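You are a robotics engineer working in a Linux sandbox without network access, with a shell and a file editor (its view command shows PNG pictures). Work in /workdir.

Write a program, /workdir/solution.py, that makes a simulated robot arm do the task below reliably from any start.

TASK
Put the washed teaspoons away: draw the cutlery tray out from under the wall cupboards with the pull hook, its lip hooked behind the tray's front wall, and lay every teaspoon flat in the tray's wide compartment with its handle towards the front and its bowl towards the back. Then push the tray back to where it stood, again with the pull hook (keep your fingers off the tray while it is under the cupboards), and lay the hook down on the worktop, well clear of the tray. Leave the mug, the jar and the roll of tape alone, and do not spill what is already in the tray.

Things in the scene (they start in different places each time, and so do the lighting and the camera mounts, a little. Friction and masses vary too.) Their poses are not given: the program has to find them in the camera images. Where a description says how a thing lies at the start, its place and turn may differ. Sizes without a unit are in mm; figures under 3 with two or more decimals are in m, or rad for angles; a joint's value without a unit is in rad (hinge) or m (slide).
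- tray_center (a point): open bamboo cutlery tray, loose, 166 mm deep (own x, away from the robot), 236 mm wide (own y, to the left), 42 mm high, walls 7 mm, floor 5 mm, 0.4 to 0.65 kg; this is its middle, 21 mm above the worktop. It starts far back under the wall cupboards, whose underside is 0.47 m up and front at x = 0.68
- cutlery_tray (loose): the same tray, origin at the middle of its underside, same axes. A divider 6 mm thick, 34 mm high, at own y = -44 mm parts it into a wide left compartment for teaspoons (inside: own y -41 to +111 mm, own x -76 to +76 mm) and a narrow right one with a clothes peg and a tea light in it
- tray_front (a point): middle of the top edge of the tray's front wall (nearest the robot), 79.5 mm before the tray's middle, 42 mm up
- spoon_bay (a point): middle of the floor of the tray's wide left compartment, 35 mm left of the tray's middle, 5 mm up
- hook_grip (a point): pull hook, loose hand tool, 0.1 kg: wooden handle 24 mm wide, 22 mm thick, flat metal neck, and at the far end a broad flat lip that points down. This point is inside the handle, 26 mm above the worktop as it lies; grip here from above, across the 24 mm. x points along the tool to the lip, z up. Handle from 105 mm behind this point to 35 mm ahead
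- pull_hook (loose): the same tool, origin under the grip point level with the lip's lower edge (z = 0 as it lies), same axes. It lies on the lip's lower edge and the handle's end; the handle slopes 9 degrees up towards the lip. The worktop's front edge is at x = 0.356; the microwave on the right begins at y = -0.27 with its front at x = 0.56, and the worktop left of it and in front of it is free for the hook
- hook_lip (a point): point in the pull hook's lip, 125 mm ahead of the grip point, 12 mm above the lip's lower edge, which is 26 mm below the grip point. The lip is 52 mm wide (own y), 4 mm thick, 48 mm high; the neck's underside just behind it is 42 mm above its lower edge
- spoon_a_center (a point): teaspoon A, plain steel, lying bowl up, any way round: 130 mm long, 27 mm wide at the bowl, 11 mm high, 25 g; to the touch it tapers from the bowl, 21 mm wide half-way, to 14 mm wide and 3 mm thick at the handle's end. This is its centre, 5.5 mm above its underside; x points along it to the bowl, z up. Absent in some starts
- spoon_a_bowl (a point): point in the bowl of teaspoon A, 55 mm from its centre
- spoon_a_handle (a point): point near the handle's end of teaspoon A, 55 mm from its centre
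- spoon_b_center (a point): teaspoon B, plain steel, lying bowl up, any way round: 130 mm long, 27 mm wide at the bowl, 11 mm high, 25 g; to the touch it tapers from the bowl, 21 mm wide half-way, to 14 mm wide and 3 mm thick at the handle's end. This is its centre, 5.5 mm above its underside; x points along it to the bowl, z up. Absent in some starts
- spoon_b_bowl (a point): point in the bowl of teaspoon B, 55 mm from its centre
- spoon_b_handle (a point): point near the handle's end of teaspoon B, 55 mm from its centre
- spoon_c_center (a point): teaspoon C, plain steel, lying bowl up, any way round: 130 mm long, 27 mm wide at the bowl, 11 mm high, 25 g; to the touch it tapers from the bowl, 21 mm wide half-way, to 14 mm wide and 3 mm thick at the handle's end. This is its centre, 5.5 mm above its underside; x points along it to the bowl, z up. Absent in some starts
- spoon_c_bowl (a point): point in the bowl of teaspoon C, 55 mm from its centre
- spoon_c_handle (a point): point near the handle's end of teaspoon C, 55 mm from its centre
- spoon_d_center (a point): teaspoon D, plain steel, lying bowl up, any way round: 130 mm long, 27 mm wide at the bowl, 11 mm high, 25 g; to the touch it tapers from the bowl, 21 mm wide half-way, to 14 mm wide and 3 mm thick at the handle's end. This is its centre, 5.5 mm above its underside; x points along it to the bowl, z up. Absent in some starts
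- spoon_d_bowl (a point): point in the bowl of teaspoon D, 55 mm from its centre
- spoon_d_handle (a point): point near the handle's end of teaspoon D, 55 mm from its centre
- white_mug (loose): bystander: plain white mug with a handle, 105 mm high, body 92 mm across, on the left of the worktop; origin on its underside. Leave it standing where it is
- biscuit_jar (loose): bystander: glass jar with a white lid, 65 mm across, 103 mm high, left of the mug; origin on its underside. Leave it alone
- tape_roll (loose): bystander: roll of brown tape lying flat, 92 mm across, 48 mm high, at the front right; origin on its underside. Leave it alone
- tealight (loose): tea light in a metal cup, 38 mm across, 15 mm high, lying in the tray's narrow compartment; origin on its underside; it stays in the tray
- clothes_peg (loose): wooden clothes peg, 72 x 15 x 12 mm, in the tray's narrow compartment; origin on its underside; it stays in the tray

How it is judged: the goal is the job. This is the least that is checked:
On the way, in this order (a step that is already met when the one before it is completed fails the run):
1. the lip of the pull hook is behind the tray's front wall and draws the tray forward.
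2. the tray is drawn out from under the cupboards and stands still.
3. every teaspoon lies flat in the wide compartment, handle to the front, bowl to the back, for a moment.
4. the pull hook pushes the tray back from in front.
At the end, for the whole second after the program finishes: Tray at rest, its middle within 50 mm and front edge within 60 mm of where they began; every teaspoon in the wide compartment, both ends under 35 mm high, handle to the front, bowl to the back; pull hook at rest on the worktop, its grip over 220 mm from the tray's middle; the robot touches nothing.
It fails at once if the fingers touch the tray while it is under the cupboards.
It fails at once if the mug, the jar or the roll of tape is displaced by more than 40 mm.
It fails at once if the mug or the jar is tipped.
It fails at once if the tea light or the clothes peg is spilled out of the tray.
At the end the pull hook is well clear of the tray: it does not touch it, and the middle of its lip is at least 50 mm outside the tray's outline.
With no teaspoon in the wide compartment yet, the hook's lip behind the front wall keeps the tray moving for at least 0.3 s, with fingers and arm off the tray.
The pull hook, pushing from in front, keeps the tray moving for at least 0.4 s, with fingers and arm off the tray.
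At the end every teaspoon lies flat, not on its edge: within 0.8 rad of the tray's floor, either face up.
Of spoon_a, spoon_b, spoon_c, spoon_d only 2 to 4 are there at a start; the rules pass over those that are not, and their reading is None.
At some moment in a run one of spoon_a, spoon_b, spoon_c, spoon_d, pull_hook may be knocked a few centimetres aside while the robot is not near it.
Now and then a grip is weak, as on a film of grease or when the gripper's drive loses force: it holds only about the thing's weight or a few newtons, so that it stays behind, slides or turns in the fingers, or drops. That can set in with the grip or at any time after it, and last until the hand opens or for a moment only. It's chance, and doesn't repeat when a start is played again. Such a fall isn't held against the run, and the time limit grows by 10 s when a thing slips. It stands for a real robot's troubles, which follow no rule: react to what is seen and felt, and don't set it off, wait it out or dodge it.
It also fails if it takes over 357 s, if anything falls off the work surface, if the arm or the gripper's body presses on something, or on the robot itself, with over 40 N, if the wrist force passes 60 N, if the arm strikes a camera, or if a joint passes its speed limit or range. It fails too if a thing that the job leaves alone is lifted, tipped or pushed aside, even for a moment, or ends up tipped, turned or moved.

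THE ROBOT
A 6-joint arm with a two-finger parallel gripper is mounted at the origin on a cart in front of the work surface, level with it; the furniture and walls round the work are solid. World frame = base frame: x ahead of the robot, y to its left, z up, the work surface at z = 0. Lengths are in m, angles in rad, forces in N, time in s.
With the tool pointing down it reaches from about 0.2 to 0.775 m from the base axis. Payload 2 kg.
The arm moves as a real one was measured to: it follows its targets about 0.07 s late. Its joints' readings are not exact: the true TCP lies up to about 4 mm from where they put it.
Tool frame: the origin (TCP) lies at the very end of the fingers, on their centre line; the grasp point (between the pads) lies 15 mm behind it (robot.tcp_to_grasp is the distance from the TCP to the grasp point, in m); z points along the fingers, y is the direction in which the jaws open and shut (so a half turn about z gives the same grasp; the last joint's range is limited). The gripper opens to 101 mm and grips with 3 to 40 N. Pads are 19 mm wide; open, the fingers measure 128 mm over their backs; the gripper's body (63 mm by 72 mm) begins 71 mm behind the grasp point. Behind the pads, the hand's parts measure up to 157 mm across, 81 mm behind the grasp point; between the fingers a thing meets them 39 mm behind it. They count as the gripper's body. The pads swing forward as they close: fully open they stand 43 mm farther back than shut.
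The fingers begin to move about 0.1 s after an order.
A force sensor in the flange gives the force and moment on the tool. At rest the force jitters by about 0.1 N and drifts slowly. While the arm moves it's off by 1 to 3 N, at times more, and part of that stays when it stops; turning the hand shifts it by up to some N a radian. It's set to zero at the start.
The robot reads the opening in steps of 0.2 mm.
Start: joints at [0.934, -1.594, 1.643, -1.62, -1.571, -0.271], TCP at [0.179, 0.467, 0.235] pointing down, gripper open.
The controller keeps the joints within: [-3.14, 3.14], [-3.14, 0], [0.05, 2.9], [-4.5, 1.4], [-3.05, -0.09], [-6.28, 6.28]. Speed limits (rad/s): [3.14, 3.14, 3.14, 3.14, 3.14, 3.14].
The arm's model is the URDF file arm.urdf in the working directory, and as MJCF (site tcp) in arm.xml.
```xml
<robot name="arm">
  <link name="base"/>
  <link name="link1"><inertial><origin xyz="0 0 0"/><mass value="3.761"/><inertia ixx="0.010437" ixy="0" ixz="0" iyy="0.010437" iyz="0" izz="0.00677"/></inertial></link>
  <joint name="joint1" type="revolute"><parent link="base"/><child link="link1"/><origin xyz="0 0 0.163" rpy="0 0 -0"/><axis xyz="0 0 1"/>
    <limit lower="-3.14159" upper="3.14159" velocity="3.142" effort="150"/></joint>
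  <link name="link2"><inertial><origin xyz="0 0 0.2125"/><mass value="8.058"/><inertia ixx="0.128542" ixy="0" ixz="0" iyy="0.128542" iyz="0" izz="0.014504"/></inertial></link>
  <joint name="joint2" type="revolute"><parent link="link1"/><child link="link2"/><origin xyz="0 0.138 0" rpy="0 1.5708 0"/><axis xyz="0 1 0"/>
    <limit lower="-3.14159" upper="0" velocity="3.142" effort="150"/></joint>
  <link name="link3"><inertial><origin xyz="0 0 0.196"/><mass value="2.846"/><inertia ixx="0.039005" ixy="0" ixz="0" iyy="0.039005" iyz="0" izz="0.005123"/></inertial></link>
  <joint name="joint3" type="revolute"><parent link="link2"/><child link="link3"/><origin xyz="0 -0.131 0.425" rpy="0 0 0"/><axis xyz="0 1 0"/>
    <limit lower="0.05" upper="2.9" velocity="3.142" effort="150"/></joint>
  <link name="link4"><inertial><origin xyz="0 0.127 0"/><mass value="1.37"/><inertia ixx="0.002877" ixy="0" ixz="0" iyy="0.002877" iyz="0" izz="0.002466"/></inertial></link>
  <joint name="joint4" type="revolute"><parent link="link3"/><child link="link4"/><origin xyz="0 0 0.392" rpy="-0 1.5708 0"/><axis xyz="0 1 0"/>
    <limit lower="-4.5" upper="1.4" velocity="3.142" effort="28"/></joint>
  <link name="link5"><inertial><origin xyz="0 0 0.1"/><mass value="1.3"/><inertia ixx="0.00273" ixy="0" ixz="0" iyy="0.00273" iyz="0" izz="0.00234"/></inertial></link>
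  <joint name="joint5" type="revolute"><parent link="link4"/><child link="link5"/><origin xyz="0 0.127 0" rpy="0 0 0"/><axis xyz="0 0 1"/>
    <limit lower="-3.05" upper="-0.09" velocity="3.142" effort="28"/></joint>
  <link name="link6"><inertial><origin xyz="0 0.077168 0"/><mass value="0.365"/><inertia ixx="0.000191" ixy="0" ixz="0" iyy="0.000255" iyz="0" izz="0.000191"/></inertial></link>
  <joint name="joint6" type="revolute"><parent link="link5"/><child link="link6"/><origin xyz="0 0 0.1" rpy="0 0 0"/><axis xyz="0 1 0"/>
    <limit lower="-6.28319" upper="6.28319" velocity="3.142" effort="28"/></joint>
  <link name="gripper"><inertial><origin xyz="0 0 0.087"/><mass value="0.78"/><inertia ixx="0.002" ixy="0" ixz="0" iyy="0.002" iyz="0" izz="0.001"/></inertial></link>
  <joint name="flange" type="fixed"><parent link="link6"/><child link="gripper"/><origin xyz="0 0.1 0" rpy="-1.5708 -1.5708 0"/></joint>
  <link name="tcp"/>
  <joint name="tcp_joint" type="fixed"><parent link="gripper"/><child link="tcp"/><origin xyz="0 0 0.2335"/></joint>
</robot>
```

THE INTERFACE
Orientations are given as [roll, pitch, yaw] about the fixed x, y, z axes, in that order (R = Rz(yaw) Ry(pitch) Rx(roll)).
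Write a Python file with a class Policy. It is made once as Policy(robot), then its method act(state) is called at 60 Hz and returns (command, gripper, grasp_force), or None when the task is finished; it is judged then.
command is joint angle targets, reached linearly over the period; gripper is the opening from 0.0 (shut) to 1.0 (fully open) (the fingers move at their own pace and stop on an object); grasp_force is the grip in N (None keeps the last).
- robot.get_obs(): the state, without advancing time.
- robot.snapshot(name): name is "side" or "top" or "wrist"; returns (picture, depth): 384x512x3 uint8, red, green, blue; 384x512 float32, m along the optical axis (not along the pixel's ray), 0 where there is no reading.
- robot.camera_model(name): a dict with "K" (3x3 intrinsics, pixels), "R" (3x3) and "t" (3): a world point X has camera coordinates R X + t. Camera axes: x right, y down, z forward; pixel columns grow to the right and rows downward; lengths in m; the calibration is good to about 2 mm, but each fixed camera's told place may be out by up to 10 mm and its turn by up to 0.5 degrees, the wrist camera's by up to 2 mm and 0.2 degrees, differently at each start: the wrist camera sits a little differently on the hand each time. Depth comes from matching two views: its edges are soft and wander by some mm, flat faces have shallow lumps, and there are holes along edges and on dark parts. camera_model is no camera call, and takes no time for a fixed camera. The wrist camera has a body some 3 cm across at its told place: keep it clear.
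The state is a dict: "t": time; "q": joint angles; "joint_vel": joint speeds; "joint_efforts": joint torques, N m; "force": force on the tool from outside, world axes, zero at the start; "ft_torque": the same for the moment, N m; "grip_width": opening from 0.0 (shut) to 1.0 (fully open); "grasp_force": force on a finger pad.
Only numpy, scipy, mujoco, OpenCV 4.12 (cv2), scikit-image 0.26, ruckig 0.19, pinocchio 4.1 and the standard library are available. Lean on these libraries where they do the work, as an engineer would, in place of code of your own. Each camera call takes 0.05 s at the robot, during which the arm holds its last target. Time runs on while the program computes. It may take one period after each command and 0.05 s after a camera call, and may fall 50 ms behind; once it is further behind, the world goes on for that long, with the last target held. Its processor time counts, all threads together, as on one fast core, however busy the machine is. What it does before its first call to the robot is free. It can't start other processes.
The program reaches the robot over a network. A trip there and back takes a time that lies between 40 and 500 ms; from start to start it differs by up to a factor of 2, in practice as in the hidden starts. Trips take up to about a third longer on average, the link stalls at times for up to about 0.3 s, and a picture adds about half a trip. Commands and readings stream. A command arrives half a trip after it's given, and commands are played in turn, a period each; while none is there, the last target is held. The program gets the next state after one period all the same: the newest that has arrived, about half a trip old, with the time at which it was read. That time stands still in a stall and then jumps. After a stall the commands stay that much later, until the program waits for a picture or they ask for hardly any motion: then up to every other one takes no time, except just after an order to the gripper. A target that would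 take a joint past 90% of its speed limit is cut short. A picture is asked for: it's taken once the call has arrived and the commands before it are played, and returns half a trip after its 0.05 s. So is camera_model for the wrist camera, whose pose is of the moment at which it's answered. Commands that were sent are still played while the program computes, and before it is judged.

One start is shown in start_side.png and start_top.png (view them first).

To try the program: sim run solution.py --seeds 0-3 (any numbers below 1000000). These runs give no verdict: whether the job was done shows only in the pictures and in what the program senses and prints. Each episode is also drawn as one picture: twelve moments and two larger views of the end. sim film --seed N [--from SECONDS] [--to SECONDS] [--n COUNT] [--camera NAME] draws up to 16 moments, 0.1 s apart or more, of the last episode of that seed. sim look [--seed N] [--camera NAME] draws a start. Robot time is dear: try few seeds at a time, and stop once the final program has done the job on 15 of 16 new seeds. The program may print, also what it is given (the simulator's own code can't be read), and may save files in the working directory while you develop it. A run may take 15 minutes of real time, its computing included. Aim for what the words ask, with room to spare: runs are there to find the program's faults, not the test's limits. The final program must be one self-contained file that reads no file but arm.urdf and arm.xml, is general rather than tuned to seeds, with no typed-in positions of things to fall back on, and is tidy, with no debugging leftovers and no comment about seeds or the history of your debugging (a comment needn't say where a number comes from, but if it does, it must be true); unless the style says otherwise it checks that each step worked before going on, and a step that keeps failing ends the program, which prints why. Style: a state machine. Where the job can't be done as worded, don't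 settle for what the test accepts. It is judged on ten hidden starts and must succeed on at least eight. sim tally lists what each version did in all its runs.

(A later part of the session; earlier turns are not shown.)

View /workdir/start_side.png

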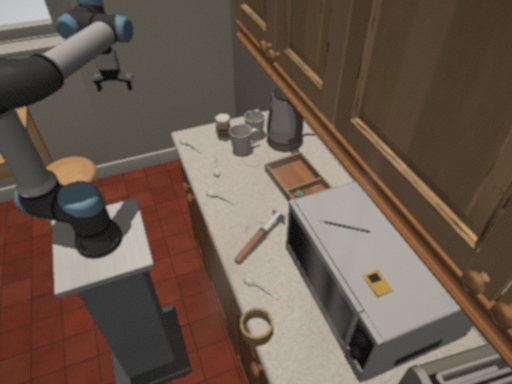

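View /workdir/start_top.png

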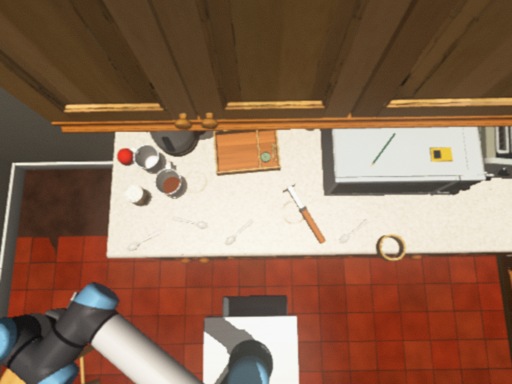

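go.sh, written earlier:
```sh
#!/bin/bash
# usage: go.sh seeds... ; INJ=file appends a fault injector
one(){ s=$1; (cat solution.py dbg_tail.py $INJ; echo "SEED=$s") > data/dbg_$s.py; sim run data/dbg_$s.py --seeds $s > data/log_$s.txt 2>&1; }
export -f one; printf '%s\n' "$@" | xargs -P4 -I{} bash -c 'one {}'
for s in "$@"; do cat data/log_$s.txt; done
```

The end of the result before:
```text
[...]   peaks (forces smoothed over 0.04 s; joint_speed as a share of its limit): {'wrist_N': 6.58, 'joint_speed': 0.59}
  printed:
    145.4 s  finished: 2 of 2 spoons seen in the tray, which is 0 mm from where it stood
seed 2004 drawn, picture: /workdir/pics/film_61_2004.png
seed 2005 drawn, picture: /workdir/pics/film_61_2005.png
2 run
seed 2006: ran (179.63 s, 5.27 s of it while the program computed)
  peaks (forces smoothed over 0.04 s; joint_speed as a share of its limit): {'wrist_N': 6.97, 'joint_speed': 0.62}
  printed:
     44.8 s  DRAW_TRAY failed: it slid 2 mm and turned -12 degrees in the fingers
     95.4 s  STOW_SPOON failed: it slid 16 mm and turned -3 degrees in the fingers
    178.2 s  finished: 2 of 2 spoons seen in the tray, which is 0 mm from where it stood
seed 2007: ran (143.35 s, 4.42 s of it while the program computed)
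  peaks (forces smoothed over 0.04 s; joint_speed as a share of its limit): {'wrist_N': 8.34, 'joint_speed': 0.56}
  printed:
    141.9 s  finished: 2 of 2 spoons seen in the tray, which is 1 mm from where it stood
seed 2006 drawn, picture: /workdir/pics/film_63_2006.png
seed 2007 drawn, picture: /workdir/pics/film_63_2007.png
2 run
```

```bash
cd /workdir; for r in 2008-2009 2010-2011 2012-2013 2014-2015; do sim run solution.py --seeds $r > data/f_$r.txt 2>&1 & done; wait; cat data/f_2008*.txt data/f_201*.txt; python - <<'E'
import cv2,glob,numpy as np
for k in (0,1):
  im=[]
  for s in range(2000+8*k,2008+8*k):
    f=cv2.imread(glob.glob(f'pics/film_*_{s}.png')[0])
    a=cv2.resize(f[810:1010,700:1120],None,fx=1.8,fy=1.8,interpolation=2); b=cv2.resize(f[45:225,85:215],None,fx=2,fy=2,interpolation=2)
    cv2.putText(a,str(s),(640,60),0,1,(0,0,255),2); im.append(np.hstack([b,a]))
  cv2.imwrite(f'e{k}.png',np.vstack([np.hstack(im[i:i+2]) for i in range(0,8,2)]))
E
```

View /workdir/e0.png

View /workdir/e1.png

```text
seed 2008: ran (237.39 s, 8.17 s of it while the program computed)
  peaks (forces smoothed over 0.04 s; joint_speed as a share of its limit): {'wrist_N': 7.46, 'joint_speed': 0.61}
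  printed:
     77.7 s  GRASP_SPOON failed: the spoon is not where it was expected
    170.8 s  PUSH_TRAY failed: it slid 8 mm and turned 0 degrees in the fingers
    171.8 s  PARK_HOOK failed: it slid 17 mm and turned -0 degrees in the fingers
    192.9 s  PUSH_TRAY failed: it slid 9 mm and turned 0 degrees in the fingers
    193.8 s  PARK_HOOK failed: it slid 17 mm and turned 0 degrees in the fingers
    236.0 s  finished: 3 of 4 spoons seen in the tray, which is 1 mm from where it stood
seed 2009: ran (170.48 s, 5.99 s of it while the program computed)
  peaks (forces smoothed over 0.04 s; joint_speed as a share of its limit): {'wrist_N': 6.79, 'joint_speed': 0.62}
  printed:
    169.1 s  finished: 4 of 4 spoons seen in the tray, which is 2 mm from where it stood
seed 2008 drawn, picture: /workdir/pics/film_68_2008.png
seed 2009 drawn, picture: /workdir/pics/film_68_2009.png
2 run
seed 2010: ran (167.99 s, 6.69 s of it while the program computed)
  peaks (forces smoothed over 0.04 s; joint_speed as a share of its limit): {'wrist_N': 6.31, 'joint_speed': 0.61}
  printed:
    166.6 s  finished: 2 of 2 spoons seen in the tray, which is 1 mm from where it stood
seed 2011: ran (231.25 s, 7.79 s of it while the program computed)
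  peaks (forces smoothed over 0.04 s; joint_speed as a share of its limit): {'wrist_N': 7.25, 'joint_speed': 0.63}
  printed:
     53.4 s  DRAW_TRAY failed: it slid 19 mm and turned 0 degrees in the fingers
     53.9 s  PARK_HOOK failed: it slipped out of the fingers
    182.8 s  PUSH_TRAY failed: it slid 8 mm and turned 0 degrees in the fingers
    183.8 s  PARK_HOOK failed: it slid 18 mm and turned -0 degrees in the fingers
    229.8 s  finished: 4 of 4 spoons seen in the tray, which is 2 mm from where it stood
seed 2010 drawn, picture: /workdir/pics/film_70_2010.png
seed 2011 drawn, picture: /workdir/pics/film_70_2011.png
2 run
seed 2012: ran (201.01 s, 7.62 s of it while the program computed)
  peaks (forces smoothed over 0.04 s; joint_speed as a share of its limit): {'wrist_N': 5.75, 'joint_speed': 0.62}
  printed:
    199.6 s  finished: 4 of 4 spoons seen in the tray, which is 0 mm from where it stood
seed 2013: ran (173.2 s, 5.84 s of it while the program computed)
  peaks (forces smoothed over 0.04 s; joint_speed as a share of its limit): {'wrist_N': 8.09, 'joint_speed': 0.61}
  printed:
    171.8 s  finished: 4 of 4 spoons seen in the tray, which is 0 mm from where it stood
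seed 2012 drawn, picture: /workdir/pics/film_67_2012.png
seed 2013 drawn, picture: /workdir/pics/film_67_2013.png
2 run
seed 2014: ran (196.72 s, 7.04 s of it while the program computed)
  peaks (forces smoothed over 0.04 s; joint_speed as a share of its limit): {'wrist_N': 7.67, 'joint_speed': 0.63}
  printed:
    195.2 s  finished: 4 of 4 spoons seen in the tray, which is 1 mm from where it stood
seed 2015: ran (164.02 s, 5.22 s of it while the program computed)
  peaks (forces smoothed over 0.04 s; joint_speed as a share of its limit): {'wrist_N': 5.69, 'joint_speed': 0.56}
  printed:
    162.6 s  finished: 3 of 3 spoons seen in the tray, which is 1 mm from where it stood
seed 2014 drawn, picture: /workdir/pics/film_71_2014.png
seed 2015 drawn, picture: /workdir/pics/film_71_2015.png
2 run
```

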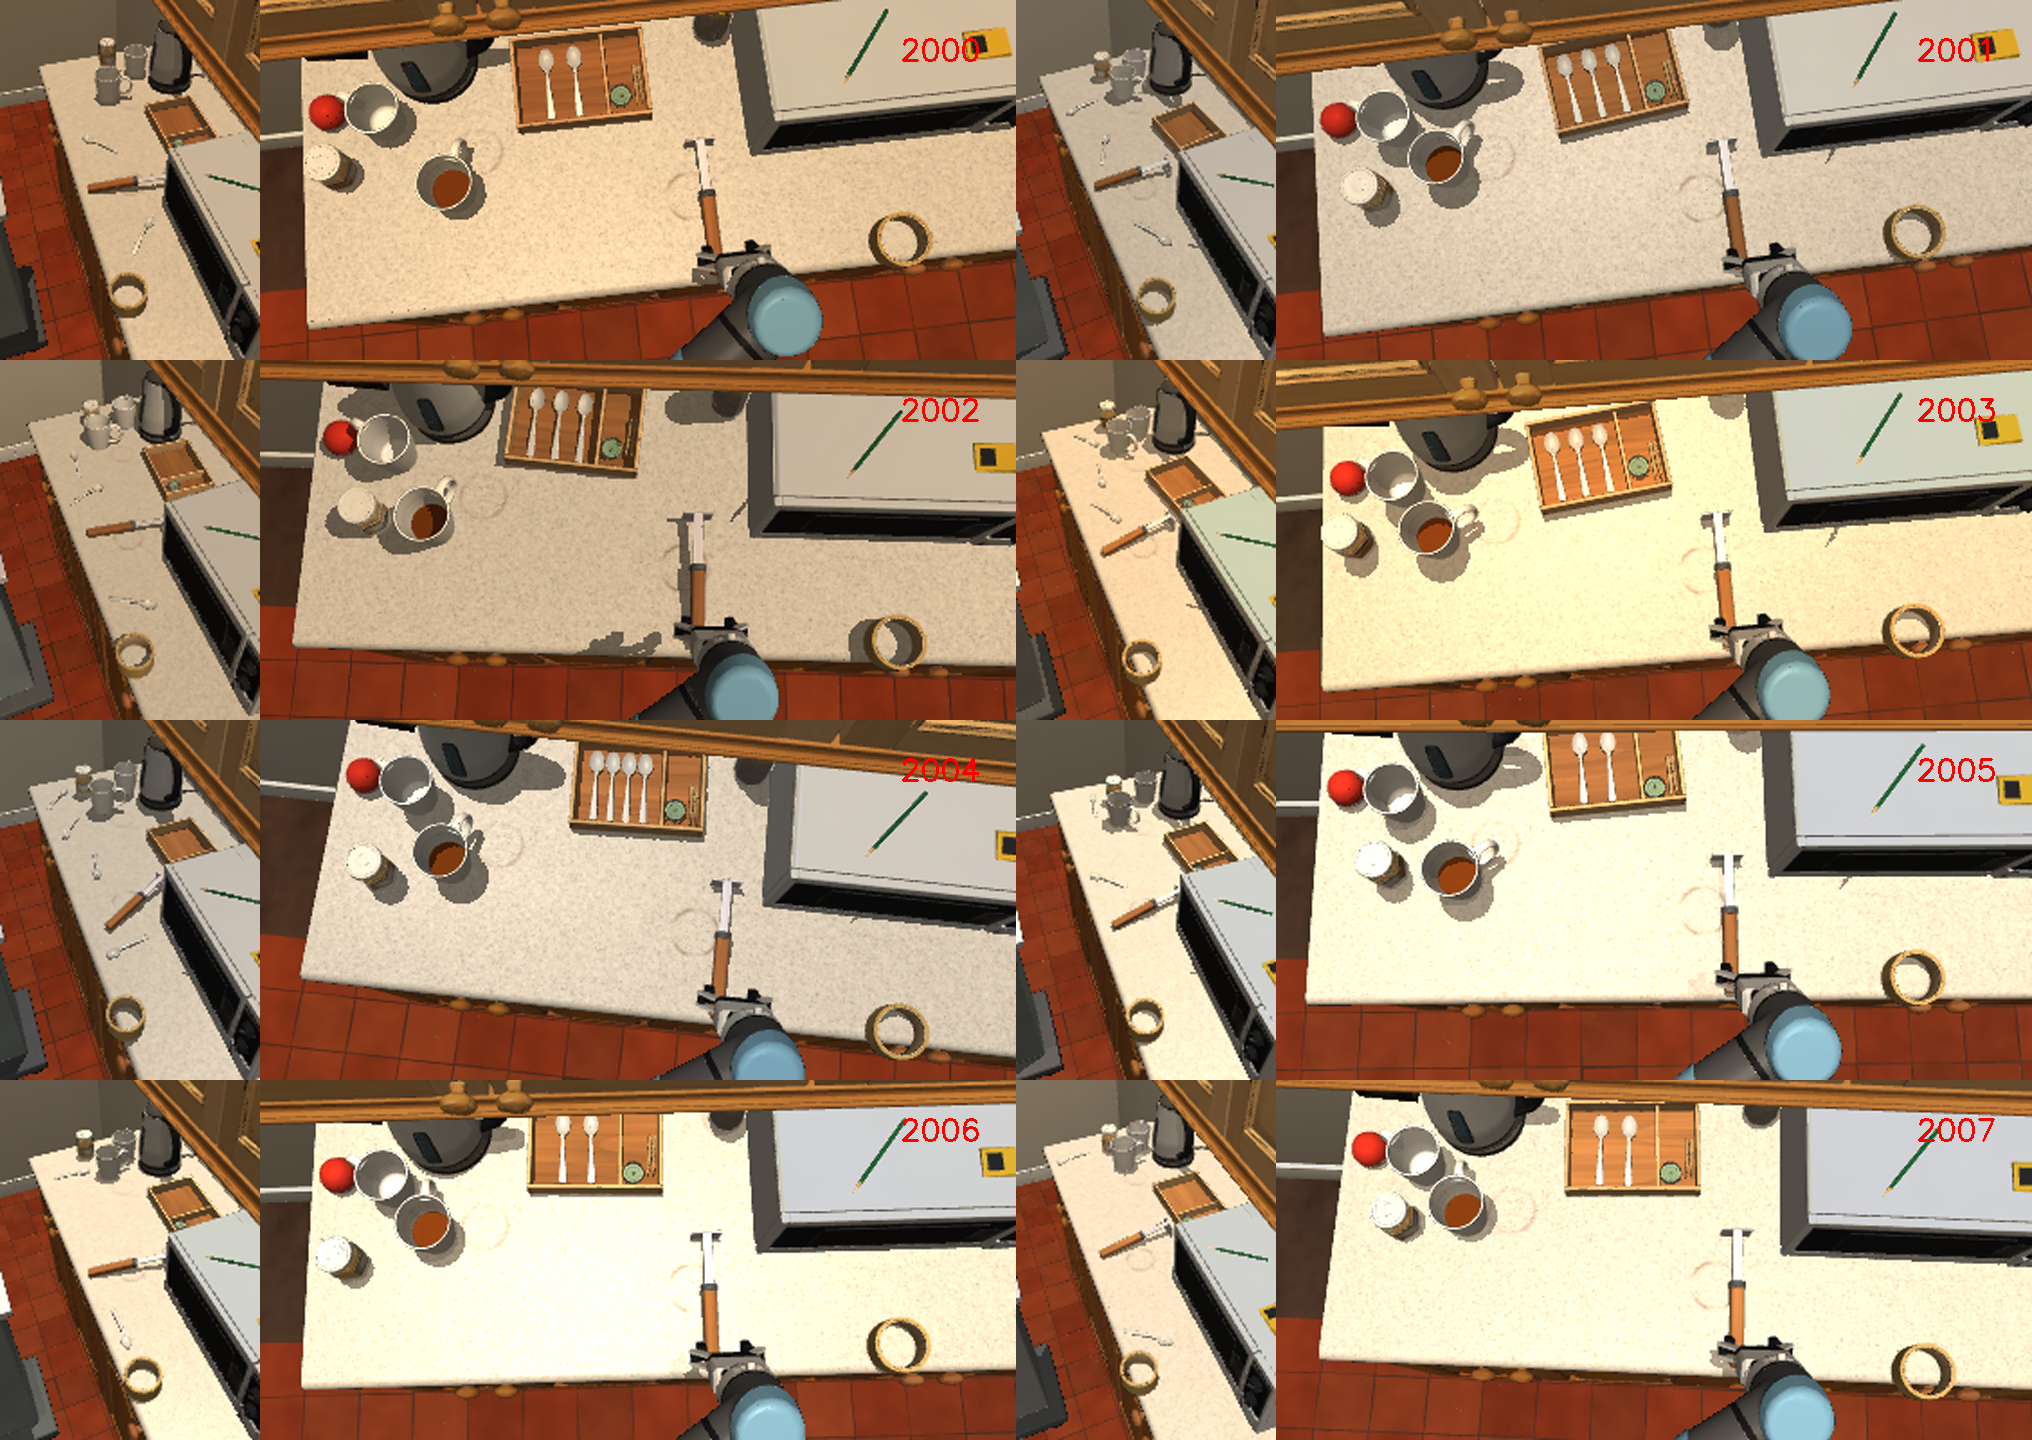

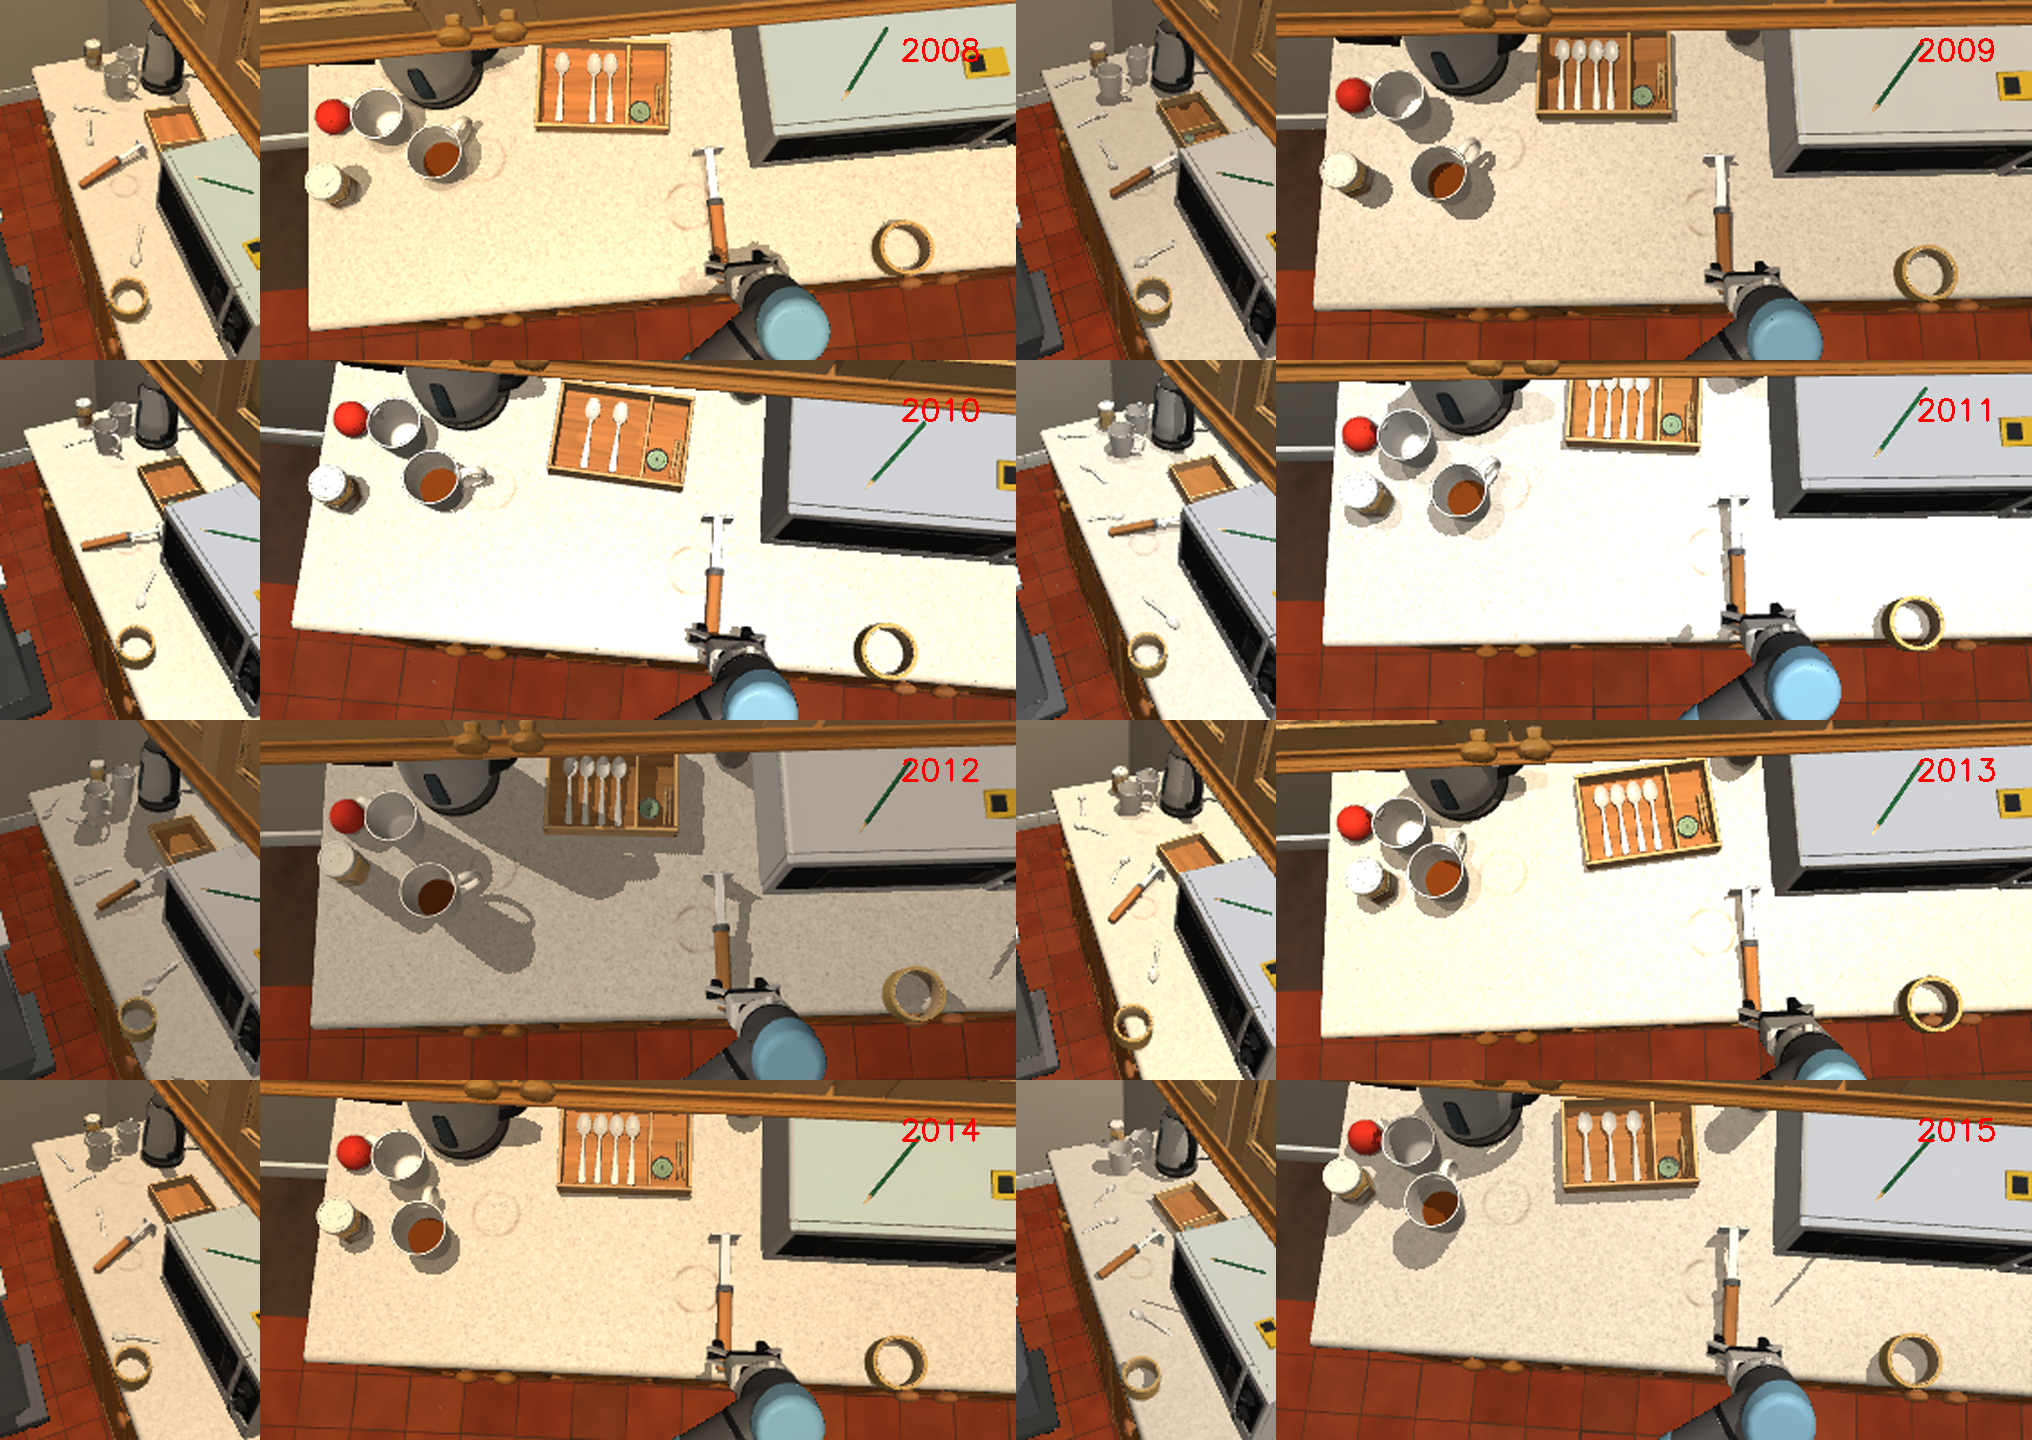

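```bash
cd /workdir; f=$(sim film --seed 2008 --from 0 --to 19 --n 4 --camera top | awk '{print $2}'); python -c "
import cv2;cv2.imwrite('m.png',cv2.resize(cv2.imread('$f'),None,fx=1.7,fy=1.7,interpolation=2))"; sim tally | tail -8; grep -n -i -E "seed|debug|pickle|print\(" solution.py; python -m pyflakes solution.py; mkdir -p dev; mv probe*.py v[012].py t.py chk.py ed.py off.py inj.py dbg_tail.py go.sh l.txt e0.png e1.png m2.png dev/; rm -rf data __pycache__; ls
```

View /workdir/m.png

```text
version 37, data/dbg_33.py: 1 runs, on seeds 33; peak wrist force 5 N, highest fall 5 mm, largest shift of a thing to be left alone 2 mm
version 38, data/dbg_8.py: 1 runs, on seeds 8; peak wrist force 7 N, highest fall 0 mm, largest shift of a thing to be left alone 4 mm
version 39, data/dbg_18.py: 1 runs, on seeds 18; peak wrist force 7 N, highest fall 7 mm, largest shift of a thing to be left alone 3 mm
version 40, data/dbg_14.py: 1 runs, on seeds 14; peak wrist force 8 N, highest fall 31 mm, largest shift of a thing to be left alone 2 mm
version 41, solution.py: 8 runs, on seeds 1000-1007; peak wrist force 12 N, highest fall 14 mm, largest shift of a thing to be left alone 171 mm
version 42, data/dbg_1001.py: 1 runs, on seeds 1001; peak wrist force 8 N, highest fall 6 mm, largest shift of a thing to be left alone 4 mm
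version 43, data/dbg_1003.py: 1 runs, on seeds 1003; peak wrist force 15 N, highest fall 19 mm, largest shift of a thing to be left alone 2 mm
version 44, solution.py as it stands: 16 runs, on seeds 2000-2015; peak wrist force 17 N, highest fall 14 mm, largest shift of a thing to be left alone 7 mm
853:        print(f"{self.arm.state['t']:5.1f} s  {message}")
arm.urdf
arm.xml
dev
m.png
pics
solution.py
start_side.png
start_top.png
```

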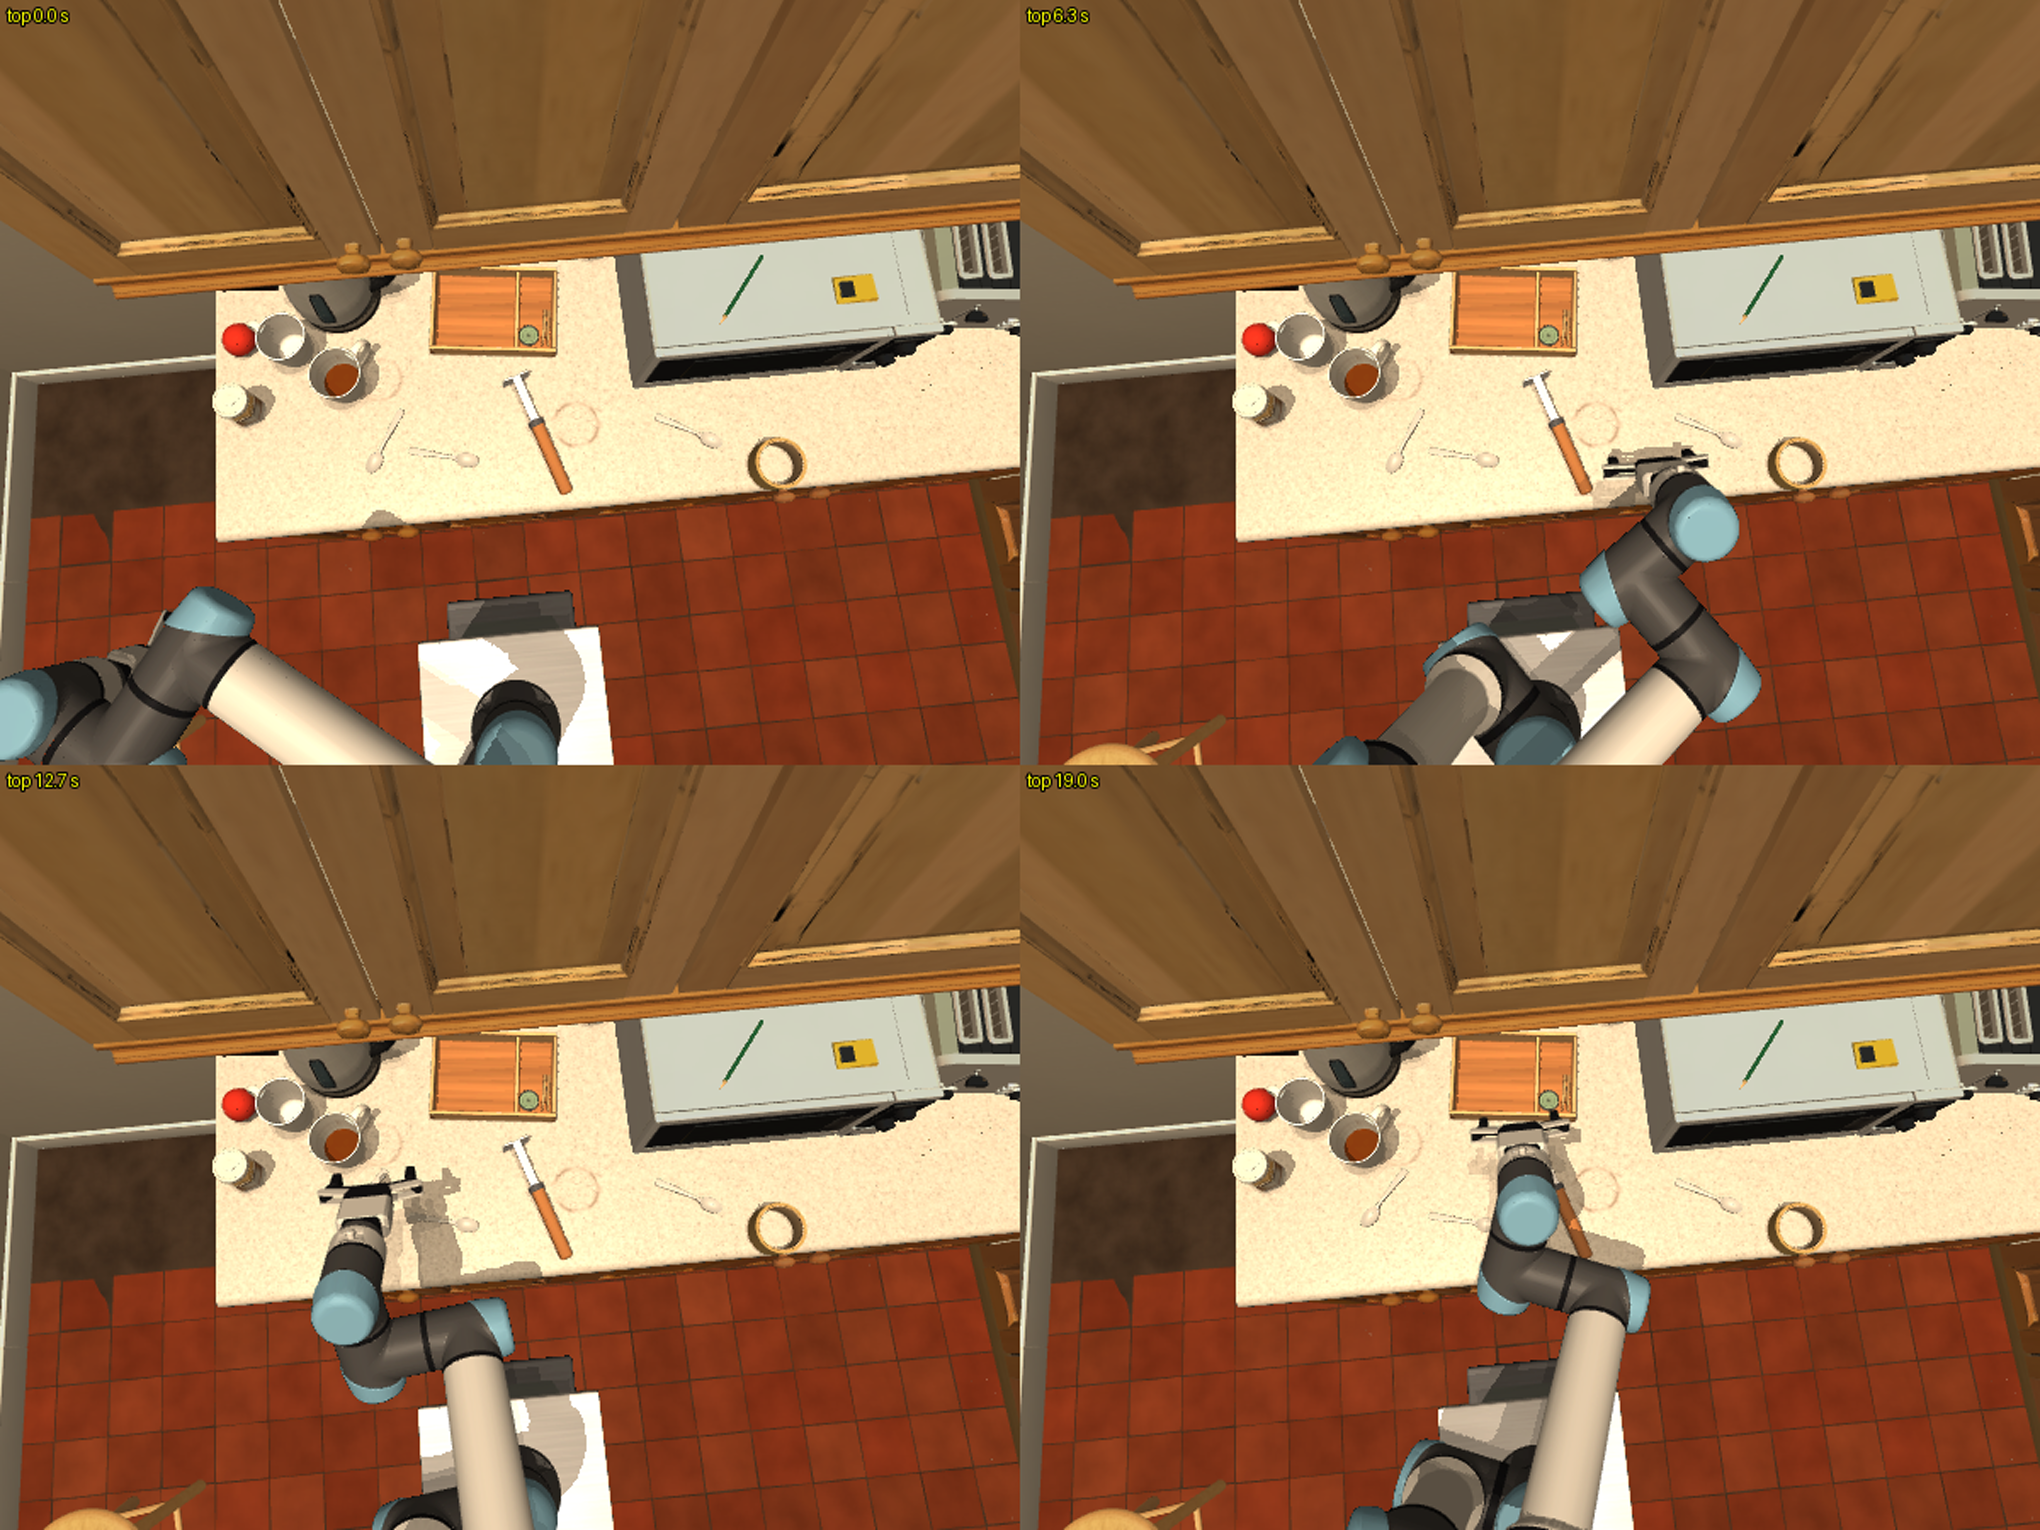

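```bash
cd /workdir; for s in $(seq 2000 2015); do sim film --seed $s --n 2 --camera top | awk '{print $2}'; done > dev/l.txt; python - <<'E'
import cv2,numpy as np
r=[]
for i,f in enumerate(open('dev/l.txt')):
    im=cv2.imread(f.strip()).astype(int); w=im.shape[1]//2
    d=np.clip(128+(im[:,w:]-im[:,:w]),0,255).astype(np.uint8); d=cv2.resize(d,(600,450))[130:330,110:500]
    d=cv2.resize(d,None,fx=1.3,fy=1.3,interpolation=2); cv2.putText(d,str(2000+i),(420,30),0,.7,(0,0,255),2); r.append(d)
cv2.imwrite('dev/diff.png',np.vstack([np.hstack(r[i:i+4]) for i in range(0,16,4)]))
E
rm m.png
```

View /workdir/dev/diff.png

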